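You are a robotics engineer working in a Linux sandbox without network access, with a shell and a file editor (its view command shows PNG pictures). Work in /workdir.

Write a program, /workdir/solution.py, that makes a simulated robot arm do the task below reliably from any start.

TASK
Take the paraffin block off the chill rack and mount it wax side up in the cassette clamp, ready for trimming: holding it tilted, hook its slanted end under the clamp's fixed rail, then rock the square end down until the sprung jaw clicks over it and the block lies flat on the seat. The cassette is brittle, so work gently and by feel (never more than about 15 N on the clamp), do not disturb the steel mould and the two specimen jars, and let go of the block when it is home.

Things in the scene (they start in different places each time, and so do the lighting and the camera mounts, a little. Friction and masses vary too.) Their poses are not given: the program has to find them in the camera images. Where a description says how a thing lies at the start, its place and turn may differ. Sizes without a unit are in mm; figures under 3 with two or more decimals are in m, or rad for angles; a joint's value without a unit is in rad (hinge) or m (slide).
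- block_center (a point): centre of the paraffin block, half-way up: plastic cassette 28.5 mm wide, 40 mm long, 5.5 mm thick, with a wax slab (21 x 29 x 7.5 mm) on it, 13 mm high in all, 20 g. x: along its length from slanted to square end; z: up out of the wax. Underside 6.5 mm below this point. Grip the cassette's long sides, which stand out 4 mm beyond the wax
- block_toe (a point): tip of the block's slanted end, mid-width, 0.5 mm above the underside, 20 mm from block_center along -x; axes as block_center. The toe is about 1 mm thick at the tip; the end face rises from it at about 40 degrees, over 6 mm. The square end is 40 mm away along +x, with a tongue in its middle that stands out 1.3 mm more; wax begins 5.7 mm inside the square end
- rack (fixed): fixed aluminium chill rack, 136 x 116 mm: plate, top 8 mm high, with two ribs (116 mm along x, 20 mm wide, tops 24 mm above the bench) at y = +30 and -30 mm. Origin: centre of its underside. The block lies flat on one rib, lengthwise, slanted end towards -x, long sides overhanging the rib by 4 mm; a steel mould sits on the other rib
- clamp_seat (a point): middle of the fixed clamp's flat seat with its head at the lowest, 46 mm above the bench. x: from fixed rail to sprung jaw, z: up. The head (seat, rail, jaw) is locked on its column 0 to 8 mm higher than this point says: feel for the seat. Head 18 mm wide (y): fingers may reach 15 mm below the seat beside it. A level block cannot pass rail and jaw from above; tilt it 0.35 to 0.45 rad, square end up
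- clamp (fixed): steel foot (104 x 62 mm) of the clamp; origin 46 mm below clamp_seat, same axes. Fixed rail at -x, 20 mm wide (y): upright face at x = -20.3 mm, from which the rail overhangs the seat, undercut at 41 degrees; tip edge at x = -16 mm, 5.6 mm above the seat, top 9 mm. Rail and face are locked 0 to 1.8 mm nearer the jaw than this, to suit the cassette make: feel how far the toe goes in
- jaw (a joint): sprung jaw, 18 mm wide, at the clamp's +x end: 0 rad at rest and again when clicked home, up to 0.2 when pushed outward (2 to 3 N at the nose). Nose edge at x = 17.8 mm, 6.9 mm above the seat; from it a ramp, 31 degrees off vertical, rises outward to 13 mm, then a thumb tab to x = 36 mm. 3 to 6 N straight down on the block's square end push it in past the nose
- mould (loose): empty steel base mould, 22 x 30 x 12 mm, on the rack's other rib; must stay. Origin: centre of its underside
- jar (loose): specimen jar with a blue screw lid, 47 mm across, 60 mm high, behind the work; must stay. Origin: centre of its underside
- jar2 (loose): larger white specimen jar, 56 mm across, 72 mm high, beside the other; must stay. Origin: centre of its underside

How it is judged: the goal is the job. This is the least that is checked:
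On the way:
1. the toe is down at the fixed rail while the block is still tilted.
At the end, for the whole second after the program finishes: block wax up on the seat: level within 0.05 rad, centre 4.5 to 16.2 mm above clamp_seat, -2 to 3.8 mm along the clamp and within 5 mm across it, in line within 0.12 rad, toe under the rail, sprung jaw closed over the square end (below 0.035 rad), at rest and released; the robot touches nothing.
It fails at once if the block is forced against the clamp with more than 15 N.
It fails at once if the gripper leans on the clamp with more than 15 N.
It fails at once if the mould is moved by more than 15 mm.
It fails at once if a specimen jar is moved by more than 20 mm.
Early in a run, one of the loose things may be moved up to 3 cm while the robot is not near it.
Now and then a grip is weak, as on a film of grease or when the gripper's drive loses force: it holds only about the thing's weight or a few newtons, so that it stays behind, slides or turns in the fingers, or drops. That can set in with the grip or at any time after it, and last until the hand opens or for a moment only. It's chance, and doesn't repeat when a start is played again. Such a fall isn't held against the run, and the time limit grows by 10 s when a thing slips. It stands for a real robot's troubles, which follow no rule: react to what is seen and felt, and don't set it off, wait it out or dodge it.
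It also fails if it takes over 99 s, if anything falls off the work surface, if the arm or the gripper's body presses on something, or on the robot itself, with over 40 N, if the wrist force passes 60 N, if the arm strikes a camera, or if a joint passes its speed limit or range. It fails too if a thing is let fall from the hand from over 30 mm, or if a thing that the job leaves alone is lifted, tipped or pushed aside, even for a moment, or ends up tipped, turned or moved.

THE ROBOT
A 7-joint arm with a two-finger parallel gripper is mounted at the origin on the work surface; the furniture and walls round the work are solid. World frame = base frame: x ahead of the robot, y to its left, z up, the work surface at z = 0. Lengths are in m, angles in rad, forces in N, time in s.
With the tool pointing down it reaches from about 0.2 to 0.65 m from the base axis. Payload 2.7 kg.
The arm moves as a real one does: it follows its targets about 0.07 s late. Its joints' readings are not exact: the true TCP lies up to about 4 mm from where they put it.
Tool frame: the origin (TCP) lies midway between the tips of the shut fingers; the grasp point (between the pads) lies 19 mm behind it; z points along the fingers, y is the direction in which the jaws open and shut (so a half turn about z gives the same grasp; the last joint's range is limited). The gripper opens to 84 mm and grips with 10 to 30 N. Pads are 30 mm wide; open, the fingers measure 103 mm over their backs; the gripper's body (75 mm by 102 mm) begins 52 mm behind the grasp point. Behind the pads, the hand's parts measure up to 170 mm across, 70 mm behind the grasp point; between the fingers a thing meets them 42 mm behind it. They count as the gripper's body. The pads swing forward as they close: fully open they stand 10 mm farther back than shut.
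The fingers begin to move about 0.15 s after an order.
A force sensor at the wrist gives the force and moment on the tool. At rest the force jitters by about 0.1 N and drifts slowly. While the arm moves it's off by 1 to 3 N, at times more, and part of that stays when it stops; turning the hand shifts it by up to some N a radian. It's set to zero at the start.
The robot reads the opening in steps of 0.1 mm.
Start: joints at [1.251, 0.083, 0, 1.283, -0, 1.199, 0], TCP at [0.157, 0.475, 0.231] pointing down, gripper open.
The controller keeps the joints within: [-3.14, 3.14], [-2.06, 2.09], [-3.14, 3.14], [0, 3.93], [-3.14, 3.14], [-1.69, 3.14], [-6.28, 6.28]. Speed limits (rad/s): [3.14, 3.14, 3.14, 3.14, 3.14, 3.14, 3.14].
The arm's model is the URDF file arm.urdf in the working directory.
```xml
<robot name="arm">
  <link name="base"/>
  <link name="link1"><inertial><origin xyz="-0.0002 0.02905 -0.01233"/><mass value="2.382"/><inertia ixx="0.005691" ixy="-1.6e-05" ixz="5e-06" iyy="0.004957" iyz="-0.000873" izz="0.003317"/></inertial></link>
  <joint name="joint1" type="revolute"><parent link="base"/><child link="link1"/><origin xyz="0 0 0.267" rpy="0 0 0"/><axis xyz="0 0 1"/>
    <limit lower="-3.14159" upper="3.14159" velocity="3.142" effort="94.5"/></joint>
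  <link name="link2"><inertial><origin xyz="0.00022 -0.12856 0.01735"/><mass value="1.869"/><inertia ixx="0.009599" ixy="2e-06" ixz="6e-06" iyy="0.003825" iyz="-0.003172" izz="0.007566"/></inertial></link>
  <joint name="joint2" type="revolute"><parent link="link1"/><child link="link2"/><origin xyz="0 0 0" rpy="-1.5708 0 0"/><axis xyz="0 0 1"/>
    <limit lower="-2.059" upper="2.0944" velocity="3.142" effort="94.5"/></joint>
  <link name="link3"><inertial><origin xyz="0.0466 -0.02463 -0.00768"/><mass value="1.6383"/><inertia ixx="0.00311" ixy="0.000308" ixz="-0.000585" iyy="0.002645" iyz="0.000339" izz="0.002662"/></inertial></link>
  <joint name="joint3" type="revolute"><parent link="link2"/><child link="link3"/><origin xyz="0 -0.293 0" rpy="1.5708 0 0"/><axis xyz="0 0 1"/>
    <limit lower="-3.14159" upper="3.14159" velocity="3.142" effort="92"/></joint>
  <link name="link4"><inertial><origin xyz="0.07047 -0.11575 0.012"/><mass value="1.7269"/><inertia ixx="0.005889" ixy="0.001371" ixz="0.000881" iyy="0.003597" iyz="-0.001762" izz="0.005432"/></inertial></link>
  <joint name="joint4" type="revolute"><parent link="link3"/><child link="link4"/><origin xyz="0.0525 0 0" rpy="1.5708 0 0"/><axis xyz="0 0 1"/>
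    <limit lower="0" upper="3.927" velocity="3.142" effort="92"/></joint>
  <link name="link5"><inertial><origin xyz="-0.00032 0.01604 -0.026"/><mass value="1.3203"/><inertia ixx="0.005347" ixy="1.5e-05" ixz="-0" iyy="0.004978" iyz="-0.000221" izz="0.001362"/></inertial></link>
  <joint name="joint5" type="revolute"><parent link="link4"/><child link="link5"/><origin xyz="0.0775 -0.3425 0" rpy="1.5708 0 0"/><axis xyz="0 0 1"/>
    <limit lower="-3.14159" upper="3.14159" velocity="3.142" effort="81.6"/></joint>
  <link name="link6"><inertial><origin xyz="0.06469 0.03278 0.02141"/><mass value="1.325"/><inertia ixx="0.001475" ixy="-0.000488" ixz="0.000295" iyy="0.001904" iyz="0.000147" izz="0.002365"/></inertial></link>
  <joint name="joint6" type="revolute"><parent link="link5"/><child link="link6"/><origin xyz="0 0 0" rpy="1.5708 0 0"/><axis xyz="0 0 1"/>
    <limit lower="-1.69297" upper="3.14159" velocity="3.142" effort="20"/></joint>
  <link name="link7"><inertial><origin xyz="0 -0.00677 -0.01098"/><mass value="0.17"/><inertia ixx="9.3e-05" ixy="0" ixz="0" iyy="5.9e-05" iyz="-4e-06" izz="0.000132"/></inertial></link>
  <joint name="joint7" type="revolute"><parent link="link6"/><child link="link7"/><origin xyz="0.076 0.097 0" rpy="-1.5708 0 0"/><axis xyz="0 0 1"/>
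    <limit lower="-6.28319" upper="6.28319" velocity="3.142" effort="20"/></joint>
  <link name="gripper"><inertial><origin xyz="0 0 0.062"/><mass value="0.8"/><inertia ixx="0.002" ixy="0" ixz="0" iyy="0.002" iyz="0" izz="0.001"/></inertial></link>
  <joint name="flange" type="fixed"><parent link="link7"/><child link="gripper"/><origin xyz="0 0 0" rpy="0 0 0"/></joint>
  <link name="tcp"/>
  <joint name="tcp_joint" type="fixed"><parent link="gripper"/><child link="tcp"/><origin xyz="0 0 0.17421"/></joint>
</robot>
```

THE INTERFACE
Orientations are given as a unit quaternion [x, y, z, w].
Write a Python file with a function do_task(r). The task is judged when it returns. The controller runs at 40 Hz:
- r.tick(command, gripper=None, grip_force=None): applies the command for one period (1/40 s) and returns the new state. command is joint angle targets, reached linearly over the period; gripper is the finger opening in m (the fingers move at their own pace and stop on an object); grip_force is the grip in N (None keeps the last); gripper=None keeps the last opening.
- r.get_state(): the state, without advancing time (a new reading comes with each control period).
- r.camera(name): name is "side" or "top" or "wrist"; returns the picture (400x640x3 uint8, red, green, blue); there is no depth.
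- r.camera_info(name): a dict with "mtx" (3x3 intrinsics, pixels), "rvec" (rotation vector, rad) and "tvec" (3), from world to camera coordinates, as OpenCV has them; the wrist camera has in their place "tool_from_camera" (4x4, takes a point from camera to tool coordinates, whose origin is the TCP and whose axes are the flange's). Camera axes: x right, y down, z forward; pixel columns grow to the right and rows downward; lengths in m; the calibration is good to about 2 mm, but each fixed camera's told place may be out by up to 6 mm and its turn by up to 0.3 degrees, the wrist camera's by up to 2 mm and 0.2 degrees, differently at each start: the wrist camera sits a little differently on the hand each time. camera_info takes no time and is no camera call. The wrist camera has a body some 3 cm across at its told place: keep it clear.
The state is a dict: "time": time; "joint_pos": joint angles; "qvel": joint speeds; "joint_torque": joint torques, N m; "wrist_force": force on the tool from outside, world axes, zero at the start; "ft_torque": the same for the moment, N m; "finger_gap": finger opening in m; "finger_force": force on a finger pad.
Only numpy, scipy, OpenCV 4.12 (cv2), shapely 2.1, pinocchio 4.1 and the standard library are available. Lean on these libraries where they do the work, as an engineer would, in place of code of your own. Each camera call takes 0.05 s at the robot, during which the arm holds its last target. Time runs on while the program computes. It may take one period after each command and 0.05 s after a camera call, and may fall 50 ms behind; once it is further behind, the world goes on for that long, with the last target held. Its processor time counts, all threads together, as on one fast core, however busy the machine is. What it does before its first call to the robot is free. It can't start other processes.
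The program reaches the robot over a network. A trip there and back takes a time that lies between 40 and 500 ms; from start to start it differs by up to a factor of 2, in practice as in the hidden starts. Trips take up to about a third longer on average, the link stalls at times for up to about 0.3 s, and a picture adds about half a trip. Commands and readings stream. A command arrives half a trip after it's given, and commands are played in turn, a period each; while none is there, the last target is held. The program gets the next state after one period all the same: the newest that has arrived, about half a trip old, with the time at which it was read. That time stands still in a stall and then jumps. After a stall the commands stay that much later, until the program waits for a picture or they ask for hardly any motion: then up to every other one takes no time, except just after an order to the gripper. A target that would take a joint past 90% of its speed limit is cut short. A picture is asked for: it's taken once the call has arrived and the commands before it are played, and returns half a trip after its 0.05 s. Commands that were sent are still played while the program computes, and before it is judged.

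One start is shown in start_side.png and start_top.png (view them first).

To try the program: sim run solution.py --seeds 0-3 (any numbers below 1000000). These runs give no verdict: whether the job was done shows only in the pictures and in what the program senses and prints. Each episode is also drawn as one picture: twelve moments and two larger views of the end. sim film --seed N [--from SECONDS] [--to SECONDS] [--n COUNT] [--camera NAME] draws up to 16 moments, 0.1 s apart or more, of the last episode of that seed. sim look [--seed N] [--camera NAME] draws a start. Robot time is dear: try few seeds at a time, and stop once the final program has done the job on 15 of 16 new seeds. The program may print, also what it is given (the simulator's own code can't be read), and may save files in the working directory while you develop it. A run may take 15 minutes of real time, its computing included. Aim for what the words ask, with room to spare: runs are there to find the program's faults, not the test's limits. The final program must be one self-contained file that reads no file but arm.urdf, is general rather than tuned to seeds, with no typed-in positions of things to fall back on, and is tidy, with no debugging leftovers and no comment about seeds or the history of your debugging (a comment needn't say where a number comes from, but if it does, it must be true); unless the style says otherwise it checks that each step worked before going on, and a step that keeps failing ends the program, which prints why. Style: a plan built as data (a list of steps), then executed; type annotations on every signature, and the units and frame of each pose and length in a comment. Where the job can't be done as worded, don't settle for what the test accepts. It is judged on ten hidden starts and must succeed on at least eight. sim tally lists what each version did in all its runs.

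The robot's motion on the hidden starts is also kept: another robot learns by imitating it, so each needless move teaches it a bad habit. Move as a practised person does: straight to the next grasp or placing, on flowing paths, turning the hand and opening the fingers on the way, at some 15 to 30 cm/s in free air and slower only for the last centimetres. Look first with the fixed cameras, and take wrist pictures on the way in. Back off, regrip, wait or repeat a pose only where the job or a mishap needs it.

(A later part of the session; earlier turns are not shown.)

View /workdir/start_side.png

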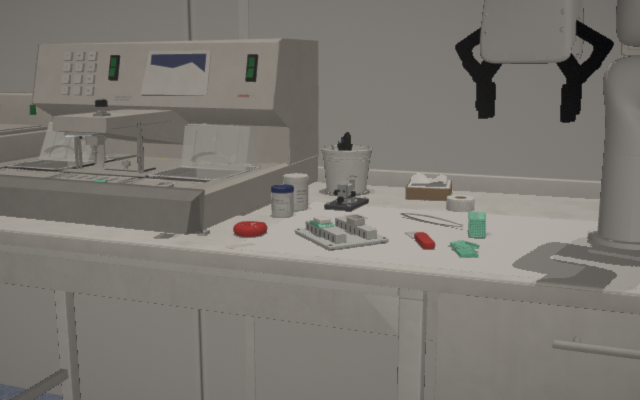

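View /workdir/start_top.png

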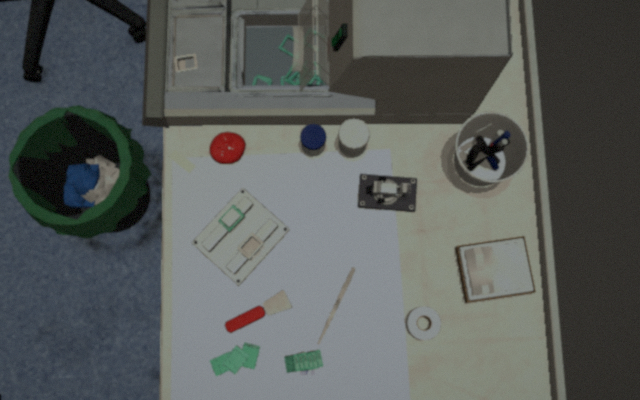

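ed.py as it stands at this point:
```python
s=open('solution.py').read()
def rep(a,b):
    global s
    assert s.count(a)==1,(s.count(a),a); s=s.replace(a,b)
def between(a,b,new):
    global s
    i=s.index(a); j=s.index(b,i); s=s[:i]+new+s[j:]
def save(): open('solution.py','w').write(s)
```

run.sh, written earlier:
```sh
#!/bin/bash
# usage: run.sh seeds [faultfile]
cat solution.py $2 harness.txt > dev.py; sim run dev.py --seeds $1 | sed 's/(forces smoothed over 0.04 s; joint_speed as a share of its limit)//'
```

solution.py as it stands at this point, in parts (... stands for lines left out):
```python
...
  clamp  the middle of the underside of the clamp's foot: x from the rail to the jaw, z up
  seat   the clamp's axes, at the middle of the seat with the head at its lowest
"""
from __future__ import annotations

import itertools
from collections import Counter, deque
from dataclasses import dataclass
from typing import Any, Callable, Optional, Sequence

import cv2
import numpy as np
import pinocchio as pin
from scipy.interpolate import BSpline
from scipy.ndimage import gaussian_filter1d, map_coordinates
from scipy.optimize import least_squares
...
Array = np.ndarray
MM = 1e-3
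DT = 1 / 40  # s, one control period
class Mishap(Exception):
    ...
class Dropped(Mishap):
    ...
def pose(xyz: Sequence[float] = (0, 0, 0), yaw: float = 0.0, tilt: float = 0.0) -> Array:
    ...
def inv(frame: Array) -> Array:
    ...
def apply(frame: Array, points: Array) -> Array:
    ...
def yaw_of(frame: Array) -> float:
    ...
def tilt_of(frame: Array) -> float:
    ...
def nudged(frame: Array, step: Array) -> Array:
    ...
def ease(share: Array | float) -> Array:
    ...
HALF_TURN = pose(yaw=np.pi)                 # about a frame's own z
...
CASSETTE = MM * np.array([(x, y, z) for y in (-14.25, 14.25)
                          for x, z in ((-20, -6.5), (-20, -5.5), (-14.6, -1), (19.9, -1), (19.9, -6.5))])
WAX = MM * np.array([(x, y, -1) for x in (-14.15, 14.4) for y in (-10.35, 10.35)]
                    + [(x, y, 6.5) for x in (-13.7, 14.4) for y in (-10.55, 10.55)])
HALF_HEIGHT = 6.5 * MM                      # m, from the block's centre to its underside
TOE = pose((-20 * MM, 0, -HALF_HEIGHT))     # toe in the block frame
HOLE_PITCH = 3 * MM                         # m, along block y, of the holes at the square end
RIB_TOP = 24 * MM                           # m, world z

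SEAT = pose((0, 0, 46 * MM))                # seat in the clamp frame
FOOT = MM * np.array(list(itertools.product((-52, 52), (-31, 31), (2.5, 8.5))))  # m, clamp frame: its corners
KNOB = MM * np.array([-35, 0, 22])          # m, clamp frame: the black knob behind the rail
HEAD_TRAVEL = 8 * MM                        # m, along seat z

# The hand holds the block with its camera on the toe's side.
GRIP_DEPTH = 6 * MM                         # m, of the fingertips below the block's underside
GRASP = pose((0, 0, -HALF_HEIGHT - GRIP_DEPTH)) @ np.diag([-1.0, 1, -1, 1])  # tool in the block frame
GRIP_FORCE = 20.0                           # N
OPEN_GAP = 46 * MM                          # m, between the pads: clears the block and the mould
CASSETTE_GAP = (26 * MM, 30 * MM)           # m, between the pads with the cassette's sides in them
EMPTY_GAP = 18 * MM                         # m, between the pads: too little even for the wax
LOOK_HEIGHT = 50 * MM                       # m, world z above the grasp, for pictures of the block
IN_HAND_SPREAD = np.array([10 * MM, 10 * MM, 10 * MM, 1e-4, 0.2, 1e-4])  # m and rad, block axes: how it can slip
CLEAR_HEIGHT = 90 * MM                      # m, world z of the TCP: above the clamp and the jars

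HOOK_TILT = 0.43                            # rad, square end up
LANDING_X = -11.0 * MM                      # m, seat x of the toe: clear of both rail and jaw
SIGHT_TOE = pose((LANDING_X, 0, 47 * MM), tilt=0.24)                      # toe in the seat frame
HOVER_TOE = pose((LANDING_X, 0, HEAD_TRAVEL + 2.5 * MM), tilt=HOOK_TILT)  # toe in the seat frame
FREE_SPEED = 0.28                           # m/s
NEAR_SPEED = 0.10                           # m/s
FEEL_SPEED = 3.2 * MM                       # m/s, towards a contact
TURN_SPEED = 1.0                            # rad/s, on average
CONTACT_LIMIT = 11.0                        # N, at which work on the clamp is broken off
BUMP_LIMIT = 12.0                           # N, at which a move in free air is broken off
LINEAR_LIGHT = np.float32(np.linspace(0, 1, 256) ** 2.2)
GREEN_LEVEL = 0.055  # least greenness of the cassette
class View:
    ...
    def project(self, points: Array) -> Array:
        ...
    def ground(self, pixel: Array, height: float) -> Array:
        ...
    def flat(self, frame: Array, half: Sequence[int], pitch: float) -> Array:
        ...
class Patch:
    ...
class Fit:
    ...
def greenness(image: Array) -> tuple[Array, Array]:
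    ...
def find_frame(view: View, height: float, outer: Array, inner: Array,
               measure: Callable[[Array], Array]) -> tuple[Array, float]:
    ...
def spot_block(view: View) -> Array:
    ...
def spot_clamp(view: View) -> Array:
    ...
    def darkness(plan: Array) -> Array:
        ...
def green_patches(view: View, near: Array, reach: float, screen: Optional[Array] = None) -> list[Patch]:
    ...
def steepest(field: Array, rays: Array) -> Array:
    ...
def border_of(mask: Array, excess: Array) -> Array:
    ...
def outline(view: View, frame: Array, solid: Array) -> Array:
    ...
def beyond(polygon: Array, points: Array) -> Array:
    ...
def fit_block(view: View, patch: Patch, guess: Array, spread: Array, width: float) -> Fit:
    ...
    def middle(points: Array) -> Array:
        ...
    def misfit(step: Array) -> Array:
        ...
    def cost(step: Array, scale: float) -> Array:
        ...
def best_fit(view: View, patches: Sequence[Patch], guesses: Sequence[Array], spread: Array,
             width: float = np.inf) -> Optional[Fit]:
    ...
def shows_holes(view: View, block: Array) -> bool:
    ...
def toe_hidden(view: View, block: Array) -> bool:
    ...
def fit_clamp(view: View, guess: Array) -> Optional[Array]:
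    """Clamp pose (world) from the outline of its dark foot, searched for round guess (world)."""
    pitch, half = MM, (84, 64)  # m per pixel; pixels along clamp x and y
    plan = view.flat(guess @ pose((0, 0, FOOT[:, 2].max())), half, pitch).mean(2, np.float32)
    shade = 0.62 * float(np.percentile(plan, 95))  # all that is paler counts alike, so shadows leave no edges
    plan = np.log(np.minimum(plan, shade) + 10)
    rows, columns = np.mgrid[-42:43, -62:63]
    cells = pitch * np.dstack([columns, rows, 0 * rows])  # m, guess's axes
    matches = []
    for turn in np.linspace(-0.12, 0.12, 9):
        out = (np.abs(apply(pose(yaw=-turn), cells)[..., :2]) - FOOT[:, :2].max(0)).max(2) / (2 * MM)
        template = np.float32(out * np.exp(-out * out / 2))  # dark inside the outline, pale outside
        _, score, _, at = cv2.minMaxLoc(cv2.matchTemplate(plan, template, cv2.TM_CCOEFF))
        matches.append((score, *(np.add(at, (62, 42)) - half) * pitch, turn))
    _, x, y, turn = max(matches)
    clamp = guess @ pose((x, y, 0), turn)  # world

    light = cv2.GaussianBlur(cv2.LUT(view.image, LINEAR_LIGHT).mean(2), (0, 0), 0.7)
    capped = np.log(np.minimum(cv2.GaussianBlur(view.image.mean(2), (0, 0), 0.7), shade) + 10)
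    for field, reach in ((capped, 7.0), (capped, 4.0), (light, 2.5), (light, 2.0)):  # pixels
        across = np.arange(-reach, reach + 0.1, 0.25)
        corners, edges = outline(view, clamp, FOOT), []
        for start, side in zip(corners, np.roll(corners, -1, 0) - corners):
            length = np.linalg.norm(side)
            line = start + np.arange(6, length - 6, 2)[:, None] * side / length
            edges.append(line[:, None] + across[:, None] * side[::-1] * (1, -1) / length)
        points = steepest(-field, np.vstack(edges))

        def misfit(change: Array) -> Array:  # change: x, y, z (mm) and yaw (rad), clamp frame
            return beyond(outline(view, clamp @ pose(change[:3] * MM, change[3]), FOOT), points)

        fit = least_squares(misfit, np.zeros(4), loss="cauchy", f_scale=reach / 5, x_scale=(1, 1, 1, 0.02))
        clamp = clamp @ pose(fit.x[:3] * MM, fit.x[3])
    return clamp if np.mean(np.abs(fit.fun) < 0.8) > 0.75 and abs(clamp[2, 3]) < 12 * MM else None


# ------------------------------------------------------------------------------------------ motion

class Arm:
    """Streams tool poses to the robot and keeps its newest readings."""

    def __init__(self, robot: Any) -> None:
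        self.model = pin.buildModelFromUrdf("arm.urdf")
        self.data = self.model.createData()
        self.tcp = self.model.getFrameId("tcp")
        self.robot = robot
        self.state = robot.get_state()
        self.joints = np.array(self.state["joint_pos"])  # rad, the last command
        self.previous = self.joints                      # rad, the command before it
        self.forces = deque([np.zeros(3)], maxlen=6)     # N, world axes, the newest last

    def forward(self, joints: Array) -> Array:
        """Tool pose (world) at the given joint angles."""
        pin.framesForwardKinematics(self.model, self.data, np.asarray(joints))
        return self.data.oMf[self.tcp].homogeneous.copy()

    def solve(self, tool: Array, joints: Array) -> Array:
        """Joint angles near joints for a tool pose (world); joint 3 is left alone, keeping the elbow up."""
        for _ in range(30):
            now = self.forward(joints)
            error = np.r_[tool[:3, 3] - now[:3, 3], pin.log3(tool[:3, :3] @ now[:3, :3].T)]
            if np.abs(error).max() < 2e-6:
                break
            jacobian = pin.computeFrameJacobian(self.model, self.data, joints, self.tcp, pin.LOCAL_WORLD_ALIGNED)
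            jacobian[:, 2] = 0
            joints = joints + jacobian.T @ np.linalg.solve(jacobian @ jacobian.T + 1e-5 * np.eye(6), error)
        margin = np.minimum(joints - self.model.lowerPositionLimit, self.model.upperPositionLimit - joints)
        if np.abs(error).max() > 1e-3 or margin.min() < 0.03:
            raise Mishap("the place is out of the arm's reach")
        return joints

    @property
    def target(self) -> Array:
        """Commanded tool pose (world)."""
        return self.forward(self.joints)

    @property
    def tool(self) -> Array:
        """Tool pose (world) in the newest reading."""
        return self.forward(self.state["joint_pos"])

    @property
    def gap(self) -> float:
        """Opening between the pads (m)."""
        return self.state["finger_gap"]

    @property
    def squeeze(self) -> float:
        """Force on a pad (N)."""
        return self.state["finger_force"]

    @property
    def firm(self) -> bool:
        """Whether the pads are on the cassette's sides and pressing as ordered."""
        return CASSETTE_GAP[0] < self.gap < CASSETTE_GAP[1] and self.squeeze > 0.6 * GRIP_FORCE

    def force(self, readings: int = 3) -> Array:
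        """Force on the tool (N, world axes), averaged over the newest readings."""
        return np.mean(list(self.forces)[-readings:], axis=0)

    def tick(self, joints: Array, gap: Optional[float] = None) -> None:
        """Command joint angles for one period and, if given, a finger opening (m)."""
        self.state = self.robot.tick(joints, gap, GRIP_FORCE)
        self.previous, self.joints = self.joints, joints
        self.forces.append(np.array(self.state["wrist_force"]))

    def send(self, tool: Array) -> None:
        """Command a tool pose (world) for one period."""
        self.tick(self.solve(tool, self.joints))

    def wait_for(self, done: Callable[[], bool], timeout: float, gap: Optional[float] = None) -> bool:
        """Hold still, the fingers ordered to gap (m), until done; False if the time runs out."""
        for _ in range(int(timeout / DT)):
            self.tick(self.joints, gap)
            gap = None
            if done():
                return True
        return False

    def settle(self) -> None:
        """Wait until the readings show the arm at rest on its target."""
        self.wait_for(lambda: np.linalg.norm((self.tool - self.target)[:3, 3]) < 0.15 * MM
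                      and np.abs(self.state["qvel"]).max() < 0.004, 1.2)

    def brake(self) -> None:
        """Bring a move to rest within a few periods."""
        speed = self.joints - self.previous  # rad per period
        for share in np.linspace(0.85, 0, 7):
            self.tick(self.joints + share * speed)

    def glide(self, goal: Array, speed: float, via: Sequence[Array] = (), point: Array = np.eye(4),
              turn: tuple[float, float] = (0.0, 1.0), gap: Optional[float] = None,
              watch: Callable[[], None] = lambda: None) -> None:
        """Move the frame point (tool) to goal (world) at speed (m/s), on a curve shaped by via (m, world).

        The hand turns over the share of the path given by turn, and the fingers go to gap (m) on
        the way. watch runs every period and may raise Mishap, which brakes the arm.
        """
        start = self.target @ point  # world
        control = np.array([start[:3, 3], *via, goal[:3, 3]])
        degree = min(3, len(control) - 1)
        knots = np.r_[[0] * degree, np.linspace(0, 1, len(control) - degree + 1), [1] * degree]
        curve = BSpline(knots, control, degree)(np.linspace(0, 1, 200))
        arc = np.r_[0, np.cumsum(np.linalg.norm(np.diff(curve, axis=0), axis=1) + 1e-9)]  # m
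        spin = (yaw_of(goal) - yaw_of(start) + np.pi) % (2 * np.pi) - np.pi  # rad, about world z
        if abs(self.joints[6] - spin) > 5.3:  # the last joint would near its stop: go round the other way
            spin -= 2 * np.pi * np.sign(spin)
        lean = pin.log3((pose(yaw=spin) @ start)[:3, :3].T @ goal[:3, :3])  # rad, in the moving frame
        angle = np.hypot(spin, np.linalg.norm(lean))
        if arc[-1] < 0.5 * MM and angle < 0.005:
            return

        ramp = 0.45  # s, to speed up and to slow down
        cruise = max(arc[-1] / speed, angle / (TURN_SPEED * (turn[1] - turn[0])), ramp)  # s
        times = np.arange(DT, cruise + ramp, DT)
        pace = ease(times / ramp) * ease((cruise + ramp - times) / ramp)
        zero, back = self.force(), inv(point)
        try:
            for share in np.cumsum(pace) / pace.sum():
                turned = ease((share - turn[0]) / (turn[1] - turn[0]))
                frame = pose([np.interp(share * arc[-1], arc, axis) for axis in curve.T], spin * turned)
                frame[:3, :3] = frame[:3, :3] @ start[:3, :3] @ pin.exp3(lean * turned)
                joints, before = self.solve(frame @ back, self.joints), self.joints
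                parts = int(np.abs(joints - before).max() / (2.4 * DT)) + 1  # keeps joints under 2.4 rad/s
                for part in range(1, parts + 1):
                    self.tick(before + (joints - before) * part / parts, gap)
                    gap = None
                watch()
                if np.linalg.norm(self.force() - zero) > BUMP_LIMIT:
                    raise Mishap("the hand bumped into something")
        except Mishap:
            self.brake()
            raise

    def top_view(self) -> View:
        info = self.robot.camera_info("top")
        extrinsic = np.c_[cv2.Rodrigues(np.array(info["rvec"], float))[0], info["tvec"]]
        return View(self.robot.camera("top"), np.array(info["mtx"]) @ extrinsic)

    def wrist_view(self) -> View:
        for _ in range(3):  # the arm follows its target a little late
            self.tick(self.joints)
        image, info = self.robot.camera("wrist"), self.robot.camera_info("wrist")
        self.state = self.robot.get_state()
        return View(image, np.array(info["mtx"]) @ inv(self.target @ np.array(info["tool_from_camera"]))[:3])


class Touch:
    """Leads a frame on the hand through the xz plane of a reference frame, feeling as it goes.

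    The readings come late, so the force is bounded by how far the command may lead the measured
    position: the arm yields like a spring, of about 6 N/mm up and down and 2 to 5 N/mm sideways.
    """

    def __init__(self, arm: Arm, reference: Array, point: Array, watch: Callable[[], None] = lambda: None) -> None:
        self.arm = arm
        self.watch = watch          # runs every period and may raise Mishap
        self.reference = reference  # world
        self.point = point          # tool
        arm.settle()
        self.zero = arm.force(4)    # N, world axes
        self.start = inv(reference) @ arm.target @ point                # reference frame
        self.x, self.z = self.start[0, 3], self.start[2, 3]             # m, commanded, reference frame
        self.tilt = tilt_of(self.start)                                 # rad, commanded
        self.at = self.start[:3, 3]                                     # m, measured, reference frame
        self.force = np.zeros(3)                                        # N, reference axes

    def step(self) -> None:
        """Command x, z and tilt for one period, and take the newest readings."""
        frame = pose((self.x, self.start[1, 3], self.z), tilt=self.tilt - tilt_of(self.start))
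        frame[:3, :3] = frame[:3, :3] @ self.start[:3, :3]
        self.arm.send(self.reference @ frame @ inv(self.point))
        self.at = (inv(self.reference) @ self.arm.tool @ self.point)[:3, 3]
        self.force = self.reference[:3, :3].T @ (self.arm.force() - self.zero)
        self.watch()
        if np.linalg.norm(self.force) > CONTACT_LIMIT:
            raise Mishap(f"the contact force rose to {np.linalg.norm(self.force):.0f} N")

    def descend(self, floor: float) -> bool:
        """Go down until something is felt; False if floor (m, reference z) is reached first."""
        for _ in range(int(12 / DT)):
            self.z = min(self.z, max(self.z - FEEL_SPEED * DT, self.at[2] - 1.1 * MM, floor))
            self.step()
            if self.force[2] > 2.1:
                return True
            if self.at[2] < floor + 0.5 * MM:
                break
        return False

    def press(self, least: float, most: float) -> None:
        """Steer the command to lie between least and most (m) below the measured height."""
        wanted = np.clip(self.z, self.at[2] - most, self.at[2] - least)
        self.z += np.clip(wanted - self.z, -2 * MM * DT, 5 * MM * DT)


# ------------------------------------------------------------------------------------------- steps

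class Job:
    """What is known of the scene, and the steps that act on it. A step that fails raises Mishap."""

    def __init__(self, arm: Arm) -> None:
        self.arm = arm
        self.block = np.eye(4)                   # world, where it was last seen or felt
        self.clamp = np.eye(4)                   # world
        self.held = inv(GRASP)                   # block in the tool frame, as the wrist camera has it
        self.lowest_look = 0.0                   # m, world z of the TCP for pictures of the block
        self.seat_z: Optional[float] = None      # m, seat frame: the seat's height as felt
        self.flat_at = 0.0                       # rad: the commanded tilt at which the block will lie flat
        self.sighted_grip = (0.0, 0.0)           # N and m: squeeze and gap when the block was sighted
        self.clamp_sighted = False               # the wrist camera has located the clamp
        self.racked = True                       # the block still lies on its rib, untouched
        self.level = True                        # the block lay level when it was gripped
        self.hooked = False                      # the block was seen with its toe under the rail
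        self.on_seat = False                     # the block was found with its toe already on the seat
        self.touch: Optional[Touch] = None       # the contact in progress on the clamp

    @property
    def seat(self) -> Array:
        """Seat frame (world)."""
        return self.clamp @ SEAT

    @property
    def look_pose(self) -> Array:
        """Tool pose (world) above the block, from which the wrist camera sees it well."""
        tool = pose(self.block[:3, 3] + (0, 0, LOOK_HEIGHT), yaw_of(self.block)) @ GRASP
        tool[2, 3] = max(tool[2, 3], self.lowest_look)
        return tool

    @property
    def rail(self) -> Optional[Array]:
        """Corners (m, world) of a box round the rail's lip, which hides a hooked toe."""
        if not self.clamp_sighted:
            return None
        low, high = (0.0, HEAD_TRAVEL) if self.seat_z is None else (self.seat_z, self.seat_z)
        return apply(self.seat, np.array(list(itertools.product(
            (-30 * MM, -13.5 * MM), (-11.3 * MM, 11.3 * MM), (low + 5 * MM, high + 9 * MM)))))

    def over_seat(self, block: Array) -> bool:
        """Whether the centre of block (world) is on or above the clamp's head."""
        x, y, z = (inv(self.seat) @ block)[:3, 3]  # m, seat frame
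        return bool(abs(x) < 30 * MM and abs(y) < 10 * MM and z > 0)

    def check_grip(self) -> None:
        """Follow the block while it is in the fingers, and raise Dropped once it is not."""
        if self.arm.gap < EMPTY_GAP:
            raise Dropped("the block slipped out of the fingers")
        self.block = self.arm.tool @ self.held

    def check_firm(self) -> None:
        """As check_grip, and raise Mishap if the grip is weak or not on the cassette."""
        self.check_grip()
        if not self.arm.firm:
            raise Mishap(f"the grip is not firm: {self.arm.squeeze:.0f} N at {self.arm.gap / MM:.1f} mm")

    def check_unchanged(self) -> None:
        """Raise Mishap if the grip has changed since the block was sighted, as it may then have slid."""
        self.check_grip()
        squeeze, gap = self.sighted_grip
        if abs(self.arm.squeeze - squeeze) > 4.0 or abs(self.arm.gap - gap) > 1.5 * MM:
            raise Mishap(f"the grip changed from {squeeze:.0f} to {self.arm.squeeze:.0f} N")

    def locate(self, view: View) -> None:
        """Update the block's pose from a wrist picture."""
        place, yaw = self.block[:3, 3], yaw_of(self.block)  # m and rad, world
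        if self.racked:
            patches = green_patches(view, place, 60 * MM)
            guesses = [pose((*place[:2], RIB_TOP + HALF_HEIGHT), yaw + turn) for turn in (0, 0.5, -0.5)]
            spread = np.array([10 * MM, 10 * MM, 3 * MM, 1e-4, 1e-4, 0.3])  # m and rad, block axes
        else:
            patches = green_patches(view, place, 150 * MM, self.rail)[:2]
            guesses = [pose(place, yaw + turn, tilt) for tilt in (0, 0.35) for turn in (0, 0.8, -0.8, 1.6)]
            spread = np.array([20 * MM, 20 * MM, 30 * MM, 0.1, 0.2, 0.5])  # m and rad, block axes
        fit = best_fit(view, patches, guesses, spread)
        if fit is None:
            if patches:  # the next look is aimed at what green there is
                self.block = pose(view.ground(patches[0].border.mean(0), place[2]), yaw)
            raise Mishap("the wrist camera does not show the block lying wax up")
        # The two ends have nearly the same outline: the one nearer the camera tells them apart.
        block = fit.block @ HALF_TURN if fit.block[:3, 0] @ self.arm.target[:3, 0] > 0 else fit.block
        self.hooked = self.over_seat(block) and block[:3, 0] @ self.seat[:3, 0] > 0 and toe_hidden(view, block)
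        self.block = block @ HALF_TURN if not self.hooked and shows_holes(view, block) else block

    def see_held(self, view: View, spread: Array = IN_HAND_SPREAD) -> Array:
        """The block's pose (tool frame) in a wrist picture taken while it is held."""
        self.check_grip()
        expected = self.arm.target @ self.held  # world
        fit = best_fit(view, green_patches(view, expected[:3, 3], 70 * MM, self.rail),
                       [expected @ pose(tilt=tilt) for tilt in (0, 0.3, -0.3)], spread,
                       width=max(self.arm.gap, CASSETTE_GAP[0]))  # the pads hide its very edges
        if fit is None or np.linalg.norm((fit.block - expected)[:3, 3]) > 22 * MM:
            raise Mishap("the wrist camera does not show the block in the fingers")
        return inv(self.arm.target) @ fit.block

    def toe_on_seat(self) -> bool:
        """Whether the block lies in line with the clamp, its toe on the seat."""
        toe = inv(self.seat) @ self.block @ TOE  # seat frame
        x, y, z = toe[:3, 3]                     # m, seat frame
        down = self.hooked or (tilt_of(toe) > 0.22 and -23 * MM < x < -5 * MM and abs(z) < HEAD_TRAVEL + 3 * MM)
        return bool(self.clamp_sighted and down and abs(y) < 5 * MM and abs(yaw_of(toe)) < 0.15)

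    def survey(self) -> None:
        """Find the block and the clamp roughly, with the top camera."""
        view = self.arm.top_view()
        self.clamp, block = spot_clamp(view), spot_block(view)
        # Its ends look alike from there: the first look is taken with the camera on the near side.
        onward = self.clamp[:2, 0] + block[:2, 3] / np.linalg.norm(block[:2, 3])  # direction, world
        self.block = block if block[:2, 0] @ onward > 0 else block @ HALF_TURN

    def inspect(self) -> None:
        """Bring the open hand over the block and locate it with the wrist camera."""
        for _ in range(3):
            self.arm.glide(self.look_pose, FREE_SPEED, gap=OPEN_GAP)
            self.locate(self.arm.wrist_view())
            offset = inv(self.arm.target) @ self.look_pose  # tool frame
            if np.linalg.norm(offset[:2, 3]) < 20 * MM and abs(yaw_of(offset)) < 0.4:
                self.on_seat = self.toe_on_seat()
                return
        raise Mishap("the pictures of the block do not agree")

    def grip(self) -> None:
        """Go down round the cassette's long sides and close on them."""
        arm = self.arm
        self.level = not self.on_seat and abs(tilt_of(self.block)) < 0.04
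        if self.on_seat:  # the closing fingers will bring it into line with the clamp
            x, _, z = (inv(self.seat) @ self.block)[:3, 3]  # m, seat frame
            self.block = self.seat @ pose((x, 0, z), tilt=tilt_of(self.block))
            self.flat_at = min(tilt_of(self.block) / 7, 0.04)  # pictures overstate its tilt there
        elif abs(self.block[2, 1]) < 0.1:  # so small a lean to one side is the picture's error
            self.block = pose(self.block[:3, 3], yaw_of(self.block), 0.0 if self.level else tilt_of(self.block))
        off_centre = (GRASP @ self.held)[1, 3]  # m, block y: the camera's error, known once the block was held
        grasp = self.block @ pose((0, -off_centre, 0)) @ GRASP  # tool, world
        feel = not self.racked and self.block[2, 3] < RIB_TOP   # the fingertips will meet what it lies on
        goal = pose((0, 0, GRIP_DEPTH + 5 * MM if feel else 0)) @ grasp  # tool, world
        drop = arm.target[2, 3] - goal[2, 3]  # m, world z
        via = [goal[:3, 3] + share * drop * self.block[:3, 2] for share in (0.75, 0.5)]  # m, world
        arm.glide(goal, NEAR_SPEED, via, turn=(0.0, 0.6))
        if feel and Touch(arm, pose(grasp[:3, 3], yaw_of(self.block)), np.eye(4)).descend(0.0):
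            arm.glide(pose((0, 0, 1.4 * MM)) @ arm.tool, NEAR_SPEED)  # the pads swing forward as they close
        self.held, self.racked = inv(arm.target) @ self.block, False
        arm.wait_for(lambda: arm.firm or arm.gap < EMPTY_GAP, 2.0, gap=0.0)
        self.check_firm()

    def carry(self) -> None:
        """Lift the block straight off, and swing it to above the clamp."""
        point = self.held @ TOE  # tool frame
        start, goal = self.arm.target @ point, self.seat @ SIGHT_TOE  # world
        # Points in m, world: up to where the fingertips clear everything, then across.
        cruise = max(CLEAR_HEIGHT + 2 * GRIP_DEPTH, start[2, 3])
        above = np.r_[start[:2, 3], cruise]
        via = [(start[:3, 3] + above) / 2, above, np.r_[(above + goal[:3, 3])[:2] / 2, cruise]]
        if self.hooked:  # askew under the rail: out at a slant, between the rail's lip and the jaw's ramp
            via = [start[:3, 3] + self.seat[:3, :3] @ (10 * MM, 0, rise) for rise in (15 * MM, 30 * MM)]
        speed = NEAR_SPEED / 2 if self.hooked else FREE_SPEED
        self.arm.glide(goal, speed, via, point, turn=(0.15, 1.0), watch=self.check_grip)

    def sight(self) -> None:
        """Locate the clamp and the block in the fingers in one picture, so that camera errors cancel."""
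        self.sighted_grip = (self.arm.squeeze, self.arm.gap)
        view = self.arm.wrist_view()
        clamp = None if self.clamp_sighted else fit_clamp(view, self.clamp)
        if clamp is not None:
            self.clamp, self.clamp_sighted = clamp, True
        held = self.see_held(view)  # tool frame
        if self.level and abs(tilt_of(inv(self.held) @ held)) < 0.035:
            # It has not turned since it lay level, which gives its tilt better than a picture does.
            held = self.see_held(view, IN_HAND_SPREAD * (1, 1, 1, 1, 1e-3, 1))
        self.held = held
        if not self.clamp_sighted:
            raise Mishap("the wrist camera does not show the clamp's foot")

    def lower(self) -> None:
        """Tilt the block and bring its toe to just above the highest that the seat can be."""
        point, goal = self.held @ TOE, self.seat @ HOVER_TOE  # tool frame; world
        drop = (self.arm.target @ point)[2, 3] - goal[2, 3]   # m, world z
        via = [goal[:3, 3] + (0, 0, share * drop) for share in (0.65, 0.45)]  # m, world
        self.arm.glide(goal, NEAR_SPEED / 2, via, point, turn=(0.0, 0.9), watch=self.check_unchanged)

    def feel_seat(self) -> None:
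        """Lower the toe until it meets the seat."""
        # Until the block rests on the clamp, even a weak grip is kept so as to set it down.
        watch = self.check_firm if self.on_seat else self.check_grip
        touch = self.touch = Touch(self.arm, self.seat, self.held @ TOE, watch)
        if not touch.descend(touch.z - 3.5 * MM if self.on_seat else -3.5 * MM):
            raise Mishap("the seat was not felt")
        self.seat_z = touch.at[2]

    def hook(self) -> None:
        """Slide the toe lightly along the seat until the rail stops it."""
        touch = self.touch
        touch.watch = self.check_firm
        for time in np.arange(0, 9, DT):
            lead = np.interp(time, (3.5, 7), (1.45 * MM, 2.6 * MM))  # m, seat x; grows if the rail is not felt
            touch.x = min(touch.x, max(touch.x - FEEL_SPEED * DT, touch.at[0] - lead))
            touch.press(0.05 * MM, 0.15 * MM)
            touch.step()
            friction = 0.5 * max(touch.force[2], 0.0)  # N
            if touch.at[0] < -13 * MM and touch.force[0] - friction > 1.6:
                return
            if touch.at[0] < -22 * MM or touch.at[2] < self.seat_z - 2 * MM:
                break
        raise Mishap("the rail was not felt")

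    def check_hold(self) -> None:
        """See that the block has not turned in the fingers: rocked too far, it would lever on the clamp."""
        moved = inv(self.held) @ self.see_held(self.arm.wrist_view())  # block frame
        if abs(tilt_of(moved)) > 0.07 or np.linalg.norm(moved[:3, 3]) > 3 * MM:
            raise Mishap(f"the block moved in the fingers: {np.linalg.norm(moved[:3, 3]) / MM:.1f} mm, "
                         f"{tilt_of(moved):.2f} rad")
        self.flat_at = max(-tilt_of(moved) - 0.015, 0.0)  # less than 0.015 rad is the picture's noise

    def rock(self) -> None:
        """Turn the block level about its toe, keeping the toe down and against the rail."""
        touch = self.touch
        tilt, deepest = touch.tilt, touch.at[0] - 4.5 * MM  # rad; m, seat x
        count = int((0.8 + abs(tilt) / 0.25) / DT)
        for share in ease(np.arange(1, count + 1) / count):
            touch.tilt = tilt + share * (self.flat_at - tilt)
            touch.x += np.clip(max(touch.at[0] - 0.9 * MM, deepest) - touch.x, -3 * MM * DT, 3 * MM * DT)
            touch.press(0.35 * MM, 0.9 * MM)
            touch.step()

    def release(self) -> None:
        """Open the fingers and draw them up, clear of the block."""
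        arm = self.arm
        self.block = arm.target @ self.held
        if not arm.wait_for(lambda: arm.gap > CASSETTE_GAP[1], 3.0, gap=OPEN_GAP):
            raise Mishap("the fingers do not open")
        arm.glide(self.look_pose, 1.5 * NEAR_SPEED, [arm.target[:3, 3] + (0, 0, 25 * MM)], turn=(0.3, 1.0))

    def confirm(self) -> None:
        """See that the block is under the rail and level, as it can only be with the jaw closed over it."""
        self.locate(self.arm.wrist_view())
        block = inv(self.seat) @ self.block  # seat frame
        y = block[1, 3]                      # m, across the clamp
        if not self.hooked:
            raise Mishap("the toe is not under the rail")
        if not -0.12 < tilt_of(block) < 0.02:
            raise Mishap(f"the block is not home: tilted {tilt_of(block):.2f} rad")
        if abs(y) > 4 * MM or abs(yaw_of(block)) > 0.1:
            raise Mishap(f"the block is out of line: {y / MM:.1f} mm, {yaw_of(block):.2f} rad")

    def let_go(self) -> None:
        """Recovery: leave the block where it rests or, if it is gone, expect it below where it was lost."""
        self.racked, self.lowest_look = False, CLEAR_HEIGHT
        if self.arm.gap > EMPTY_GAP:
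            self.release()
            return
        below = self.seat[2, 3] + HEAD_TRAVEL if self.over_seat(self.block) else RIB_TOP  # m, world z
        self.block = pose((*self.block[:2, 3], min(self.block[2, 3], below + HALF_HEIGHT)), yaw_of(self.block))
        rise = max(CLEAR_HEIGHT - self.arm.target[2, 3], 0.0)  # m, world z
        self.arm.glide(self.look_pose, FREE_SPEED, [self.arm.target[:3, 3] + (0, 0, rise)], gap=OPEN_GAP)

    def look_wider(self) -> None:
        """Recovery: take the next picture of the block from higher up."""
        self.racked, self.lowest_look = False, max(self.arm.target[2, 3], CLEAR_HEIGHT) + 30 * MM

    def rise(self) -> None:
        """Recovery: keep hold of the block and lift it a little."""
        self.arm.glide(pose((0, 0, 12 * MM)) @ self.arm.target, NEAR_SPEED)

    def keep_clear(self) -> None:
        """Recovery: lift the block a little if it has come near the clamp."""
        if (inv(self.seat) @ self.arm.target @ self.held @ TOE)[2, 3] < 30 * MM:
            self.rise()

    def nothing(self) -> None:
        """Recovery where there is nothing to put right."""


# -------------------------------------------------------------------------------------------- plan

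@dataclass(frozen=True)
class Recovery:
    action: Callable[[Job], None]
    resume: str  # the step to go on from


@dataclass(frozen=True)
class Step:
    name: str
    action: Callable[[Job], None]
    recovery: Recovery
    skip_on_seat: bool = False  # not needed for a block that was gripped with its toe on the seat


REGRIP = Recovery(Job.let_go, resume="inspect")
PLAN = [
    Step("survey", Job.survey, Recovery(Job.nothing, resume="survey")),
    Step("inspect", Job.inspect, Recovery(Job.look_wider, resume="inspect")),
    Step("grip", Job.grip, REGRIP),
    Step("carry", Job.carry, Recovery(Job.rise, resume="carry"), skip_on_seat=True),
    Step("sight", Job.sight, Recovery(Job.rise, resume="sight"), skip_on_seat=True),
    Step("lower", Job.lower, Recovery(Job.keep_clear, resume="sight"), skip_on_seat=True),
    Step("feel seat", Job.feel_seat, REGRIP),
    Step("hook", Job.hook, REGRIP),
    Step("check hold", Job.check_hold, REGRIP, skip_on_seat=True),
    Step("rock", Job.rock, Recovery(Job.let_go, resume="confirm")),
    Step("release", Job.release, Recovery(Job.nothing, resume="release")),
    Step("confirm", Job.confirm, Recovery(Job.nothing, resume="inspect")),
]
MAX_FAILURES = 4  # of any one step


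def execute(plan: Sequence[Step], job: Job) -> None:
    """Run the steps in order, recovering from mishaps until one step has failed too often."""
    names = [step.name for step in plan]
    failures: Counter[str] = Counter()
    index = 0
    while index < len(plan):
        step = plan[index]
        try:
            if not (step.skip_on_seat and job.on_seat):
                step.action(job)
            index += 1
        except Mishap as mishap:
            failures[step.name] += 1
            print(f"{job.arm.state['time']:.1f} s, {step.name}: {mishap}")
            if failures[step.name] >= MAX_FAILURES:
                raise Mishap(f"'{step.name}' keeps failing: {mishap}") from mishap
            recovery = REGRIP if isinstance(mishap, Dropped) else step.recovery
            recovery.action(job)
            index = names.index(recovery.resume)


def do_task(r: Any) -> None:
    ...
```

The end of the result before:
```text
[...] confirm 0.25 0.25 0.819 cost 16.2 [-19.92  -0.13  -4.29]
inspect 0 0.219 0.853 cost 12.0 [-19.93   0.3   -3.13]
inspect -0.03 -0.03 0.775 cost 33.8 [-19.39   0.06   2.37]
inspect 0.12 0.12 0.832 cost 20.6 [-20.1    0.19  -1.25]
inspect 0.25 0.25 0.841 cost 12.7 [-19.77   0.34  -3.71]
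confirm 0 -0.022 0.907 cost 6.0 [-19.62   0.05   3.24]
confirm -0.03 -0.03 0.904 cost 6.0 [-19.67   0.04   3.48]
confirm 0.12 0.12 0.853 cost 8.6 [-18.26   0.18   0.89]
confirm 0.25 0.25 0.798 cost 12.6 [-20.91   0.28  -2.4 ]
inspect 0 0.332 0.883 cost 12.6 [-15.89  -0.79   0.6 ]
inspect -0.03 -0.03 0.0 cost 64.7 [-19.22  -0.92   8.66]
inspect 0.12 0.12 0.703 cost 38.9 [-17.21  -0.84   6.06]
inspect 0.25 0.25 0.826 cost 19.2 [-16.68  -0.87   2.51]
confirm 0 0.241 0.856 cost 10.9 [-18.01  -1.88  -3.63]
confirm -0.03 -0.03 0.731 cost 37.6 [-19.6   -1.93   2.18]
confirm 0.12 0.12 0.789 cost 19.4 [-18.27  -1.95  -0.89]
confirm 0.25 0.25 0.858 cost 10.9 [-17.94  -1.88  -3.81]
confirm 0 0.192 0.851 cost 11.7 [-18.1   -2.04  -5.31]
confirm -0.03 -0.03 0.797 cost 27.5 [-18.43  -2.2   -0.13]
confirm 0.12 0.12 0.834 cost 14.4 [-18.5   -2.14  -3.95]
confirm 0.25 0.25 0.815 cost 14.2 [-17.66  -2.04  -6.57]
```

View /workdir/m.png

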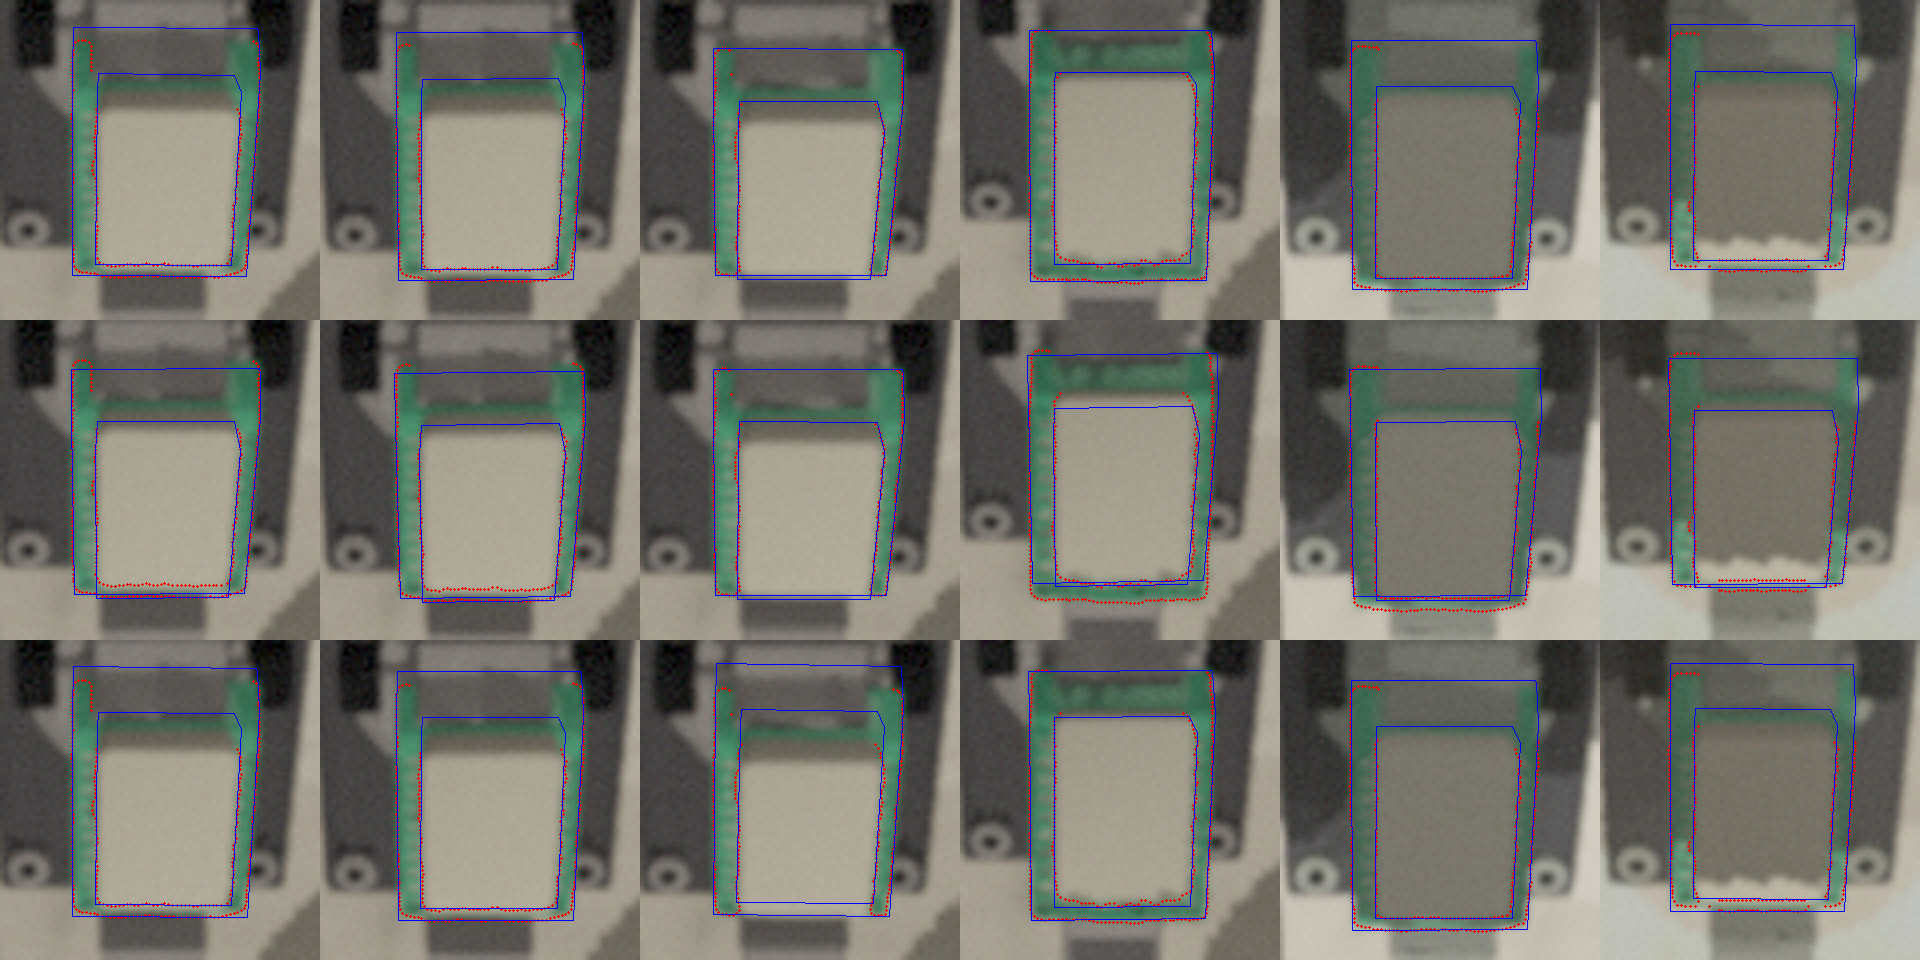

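```bash
cd /workdir && python3 - <<'E'
from ed import *
rep("from dataclasses import dataclass\n","from dataclasses import dataclass\nfrom enum import Enum, auto\n")
rep("""EMPTY_GAP = 18 * MM ""","""LEDGE_GAP = 24.7 * MM                       # m, between the pads: astride the wax, over the cassette's ledges
EMPTY_GAP = 18 * MM """)
rep("""RIB_TOP = 24 * MM ""","""LEDGE_END = MM * np.array([20, 0, -1])      # m, block frame: the cassette's top at the square end
RIB_TOP = 24 * MM """)
between("    def descend(self, floor","    def press(self",'''    def sink(self, floor: float) -> None:
        """Go down for one period, with 7 N or so at the most, and not below floor (m, reference z)."""
        self.z = min(self.z, max(self.z - FEEL_SPEED * DT, self.at[2] - 1.1 * MM, floor))
        self.step()

    def descend(self, floor: float) -> bool:
        """Go down until something is felt; False if floor (m, reference z) is reached first."""
        for _ in range(int(12 / DT)):
            self.sink(floor)
            if self.force[2] > 2.1:
                return True
            if self.at[2] < floor + 0.5 * MM:
                break
        return False

    def push(self, floor: float) -> bool:
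        """Go down until what is felt gives way no further; False if floor (m, reference z) is reached first."""
        heights = deque([np.inf], maxlen=int(0.6 / DT))  # m, reference z, the newest last
        for _ in range(int(15 / DT)):
            self.x += np.clip(self.at[0] - self.x, -MM * DT, MM * DT)  # goes along with it sideways
            self.sink(floor)
            heights.append(self.at[2])
            if heights[0] - heights[-1] < 0.1 * MM and self.force[2] > 4.0:
                return True
            if self.at[2] < floor + 0.5 * MM:
                break
        return False

''')
rep('''class Job:
''','''class Lie(Enum):
    """How the block was found, which decides the steps that it needs."""
    AWAY = auto()     # anywhere but in line on the seat
    LEANING = auto()  # its toe on the seat, its square end high on the jaw
    PROUD = auto()    # its toe well under the rail, its square end not yet past the jaw's nose


class Job:
''')
rep("        self.on_seat = False                     # the block was found with its toe already on the seat\n",
    "        self.lie = Lie.AWAY\n")
rep('''    @property
    def rail(self)''','''    @property
    def at_look_pose(self) -> bool:
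        offset = inv(self.arm.target) @ self.look_pose  # tool frame
        return bool(np.linalg.norm(offset[:3, 3]) < 20 * MM and abs(yaw_of(offset)) < 0.4)

    @property
    def off_centre(self) -> Array:
        """Where the block is, in the frame that the wrist camera gives it; known once it has been held."""
        return pose((0, -(GRASP @ self.held)[1, 3], 0))

    @property
    def rail(self)''')
between("    def toe_on_seat","    def survey",'''    def judge_lie(self) -> Lie:
        toe = inv(self.seat) @ self.block @ TOE  # seat frame
        x, y, z = toe[:3, 3]                     # m, seat frame
        down = self.hooked or (tilt_of(toe) > 0.22 and -23 * MM < x < -5 * MM and abs(z) < HEAD_TRAVEL + 3 * MM)
        if not (self.clamp_sighted and down and abs(y) < 5 * MM and abs(yaw_of(toe)) < 0.15):
            return Lie.AWAY
        in_line = abs(y) < 3.5 * MM and abs(yaw_of(toe)) < 0.08
        return Lie.PROUD if self.hooked and in_line and tilt_of(toe) < 0.3 else Lie.LEANING

''')
between("        for _ in range(3):\n            self.arm.glide(self.look_pose","        raise Mishap(\"the pictures",'''        for _ in range(3):
            if not self.at_look_pose:
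                self.arm.glide(self.look_pose, FREE_SPEED, gap=OPEN_GAP)
            self.locate(self.arm.wrist_view())
            if self.at_look_pose:
                self.lie = self.judge_lie()
                return
''')
rep("""        self.level = not self.on_seat and abs(tilt_of(self.block)) < 0.04
        if self.on_seat:  #""","""        self.level = self.lie is Lie.AWAY and abs(tilt_of(self.block)) < 0.04
        if self.lie is Lie.LEANING:  #""")
rep("""            self.flat_at = min(tilt_of(self.block) / 7, 0.04)  # pictures overstate its tilt there
""","""            self.flat_at = 0.04  # pictures may overstate its tilt there
""")
rep("""        off_centre = (GRASP @ self.held)[1, 3]  # m, block y: the camera's error, known once the block was held
        grasp = self.block @ pose((0, -off_centre, 0)) @ GRASP  # tool, world
        feel = not self.racked and self.block[2, 3] < RIB_TOP   # the""","""        grasp = self.block @ self.off_centre @ GRASP           # tool, world
        feel = not self.racked and self.block[2, 3] < RIB_TOP  # the""")
rep("""        watch = self.check_firm if self.on_seat else self.check_grip
        touch = self.touch = Touch(self.arm, self.seat, self.held @ TOE, watch)
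        if not touch.descend(touch.z - 3.5 * MM if self.on_seat else -3.5 * MM):""","""        leaning = self.lie is Lie.LEANING
        touch = self.touch = Touch(self.arm, self.seat, self.held @ TOE,
                                   self.check_firm if leaning else self.check_grip)
        if not touch.descend(touch.z - 3.5 * MM if leaning else -3.5 * MM):""")
rep('''    def confirm(self)''','''    def push_home(self) -> None:
        """Press the square end past the jaw's nose, with a fingertip on the ledge each side of the wax."""
        arm = self.arm
        end = pose(apply(self.block @ self.off_centre, LEDGE_END), yaw_of(self.block))  # level frame, world
        goal = end @ pose((-6 * MM, 0, 4 * MM)) @ pose(-GRASP[:3, 3]) @ GRASP           # tool, world
        arm.glide(goal, NEAR_SPEED, [goal[:3, 3] + (0, 0, rise) for rise in (25 * MM, 15 * MM)], gap=LEDGE_GAP)
        if not Touch(arm, self.seat, np.eye(4)).push(self.seat_z or 0.0):
            raise Mishap("the block was not felt to go home")
        self.withdraw()

    def confirm(self)''')
rep('''        arm.glide(self.look_pose, 1.5 * NEAR_SPEED, [arm.target[:3, 3] + (0, 0, 25 * MM)], turn=(0.3, 1.0))
''','''        self.withdraw()

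    def withdraw(self) -> None:
        """Draw the fingers straight up, to where the wrist camera sees the block."""
        via = [self.arm.target[:3, 3] + (0, 0, 25 * MM)]  # m, world
        self.arm.glide(self.look_pose, 1.5 * NEAR_SPEED, via, turn=(0.3, 1.0), gap=OPEN_GAP)
''')
rep("    skip_on_seat: bool = False  # not needed for a block that was gripped with its toe on the seat\n",
    "    lies: tuple[Lie, ...] = tuple(Lie)  # the step is taken for a block that was found in one of these ways\n")
between("REGRIP = Recovery","MAX_FAILURES",'''REGRIP = Recovery(Job.let_go, resume="inspect")
CARRIED, GRIPPED, PUSHED = (Lie.AWAY,), (Lie.AWAY, Lie.LEANING), (Lie.PROUD,)
PLAN = [
    Step("survey", Job.survey, Recovery(Job.nothing, resume="survey")),
    Step("inspect", Job.inspect, Recovery(Job.look_wider, resume="inspect")),
    Step("grip", Job.grip, REGRIP, GRIPPED),
    Step("carry", Job.carry, Recovery(Job.rise, resume="carry"), CARRIED),
    Step("sight", Job.sight, Recovery(Job.rise, resume="sight"), CARRIED),
    Step("lower", Job.lower, Recovery(Job.keep_clear, resume="sight"), CARRIED),
    Step("feel seat", Job.feel_seat, REGRIP, GRIPPED),
    Step("hook", Job.hook, REGRIP, GRIPPED),
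    Step("check hold", Job.check_hold, REGRIP, CARRIED),
    Step("rock", Job.rock, Recovery(Job.let_go, resume="confirm"), GRIPPED),
    Step("release", Job.release, Recovery(Job.nothing, resume="release"), GRIPPED),
    Step("push home", Job.push_home, Recovery(Job.withdraw, resume="confirm"), PUSHED),
    Step("confirm", Job.confirm, Recovery(Job.nothing, resume="inspect")),
]
''')
rep("if not (step.skip_on_seat and job.on_seat):","if job.lie in step.lies:")
save()
E
sed -i 's/on_seat {j.on_seat}/{j.lie.name}/' harness.txt
(cat fault.txt; echo "FAULT=make_fault('hook',1.0,0.0292)") > f.txt; ./run.sh 311 f.txt;  (cat fault.txt; echo "FAULT=make_fault('rock',1.0,0.0292)") > f.txt; ./run.sh 310 f.txt
```

```text
seed 311: ran (42.38 s, 0.16 s of it while the program computed)
  peaks : {'wrist_N': 9.25, 'joint_speed': 0.74}
  printed:
    0.0 survey  | 3.0 inspect [484.5  158.75  31.31] yaw -0.64 tilt 0.00 AWAY
    4.4 grip  | 6.0 carry  | 6.4 sight clamp [ 482.05 -109.9     0.5 ] -1.40 held [ 0.94 -0.58 -0.91] -0.000
    7.7 lower  | 10.6 feel seat [-10.95   0.04   3.66] | [FAULT hook+1.0] 12.0 s, hook: the grip is not firm: 0 N at 28.8 mm
    14.0 inspect [ 481.55 -110.91   63.41] yaw -1.40 tilt 0.36 LEANING
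    15.5 grip  | 16.0 feel seat [-15.5    0.14   3.64] | 17.4 hook [-18.79  -0.02   3.2 ] | 19.6 rock [-22.18   0.03   2.91]
    21.0 release  | 21.5 s, confirm: the block is not home: tilted 0.29 rad
    21.9 inspect [ 481.63 -108.16   62.02] yaw -1.40 tilt 0.30 PROUD
    30.4 push home  | 30.8 s, confirm: the block is not home: tilted 0.26 rad
    31.2 inspect [ 482.15 -108.15   61.21] yaw -1.39 tilt 0.26 PROUD
    40.6 push home  | 41.0 confirm [0.75 0.26 0.59] tilt -0.021 yaw 0.006
    The block is mounted.
    /workdir/d/r_1799226085.176.pkl
seed 311 drawn, picture: /workdir/pics/film_61_311.png
1 run
seed 310: ran (44.38 s, 0.17 s of it while the program computed)
  peaks : {'wrist_N': 6.62, 'joint_speed': 0.53}
  printed:
    0.0 survey  | 3.1 inspect [540.65 178.47  31.72] yaw -0.51 tilt 0.00 AWAY
    4.6 grip  | 6.2 carry  | 6.9 sight clamp [532.99 -72.32   1.92] -1.25 held [ 0.1  -0.98  0.29] -0.000
    8.1 lower  | 10.8 feel seat [-10.96   0.03   4.75] | 13.5 hook [-18.38  -0.02   4.91] | 14.1 check hold [ 0.1  -0.02  0.05] -0.012 | [FAULT rock+1.0] 15.5 s, rock: the grip is not firm: 0 N at 29.1 mm
    17.3 s, confirm: the block is not home: tilted 0.27 rad
    17.8 inspect [532.22 -70.25  64.99] yaw -1.26 tilt 0.28 PROUD
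    25.6 push home  | 26.0 s, confirm: the block is not home: tilted 0.26 rad
    26.5 inspect [532.3  -69.22  64.75] yaw -1.25 tilt 0.26 PROUD
    33.8 push home  | 34.3 s, confirm: the block is not home: tilted 0.26 rad
    34.8 inspect [532.72 -69.49  64.28] yaw -1.25 tilt 0.26 PROUD
    42.5 push home  | 42.9 s, confirm: the block is not home: tilted 0.24 rad
    Stopped: 'confirm' keeps failing: the block is not home: tilted 0.24 rad
    /workdir/d/r_1799226224.824.pkl
seed 310 drawn, picture: /workdir/pics/film_62_310.png
1 run
```

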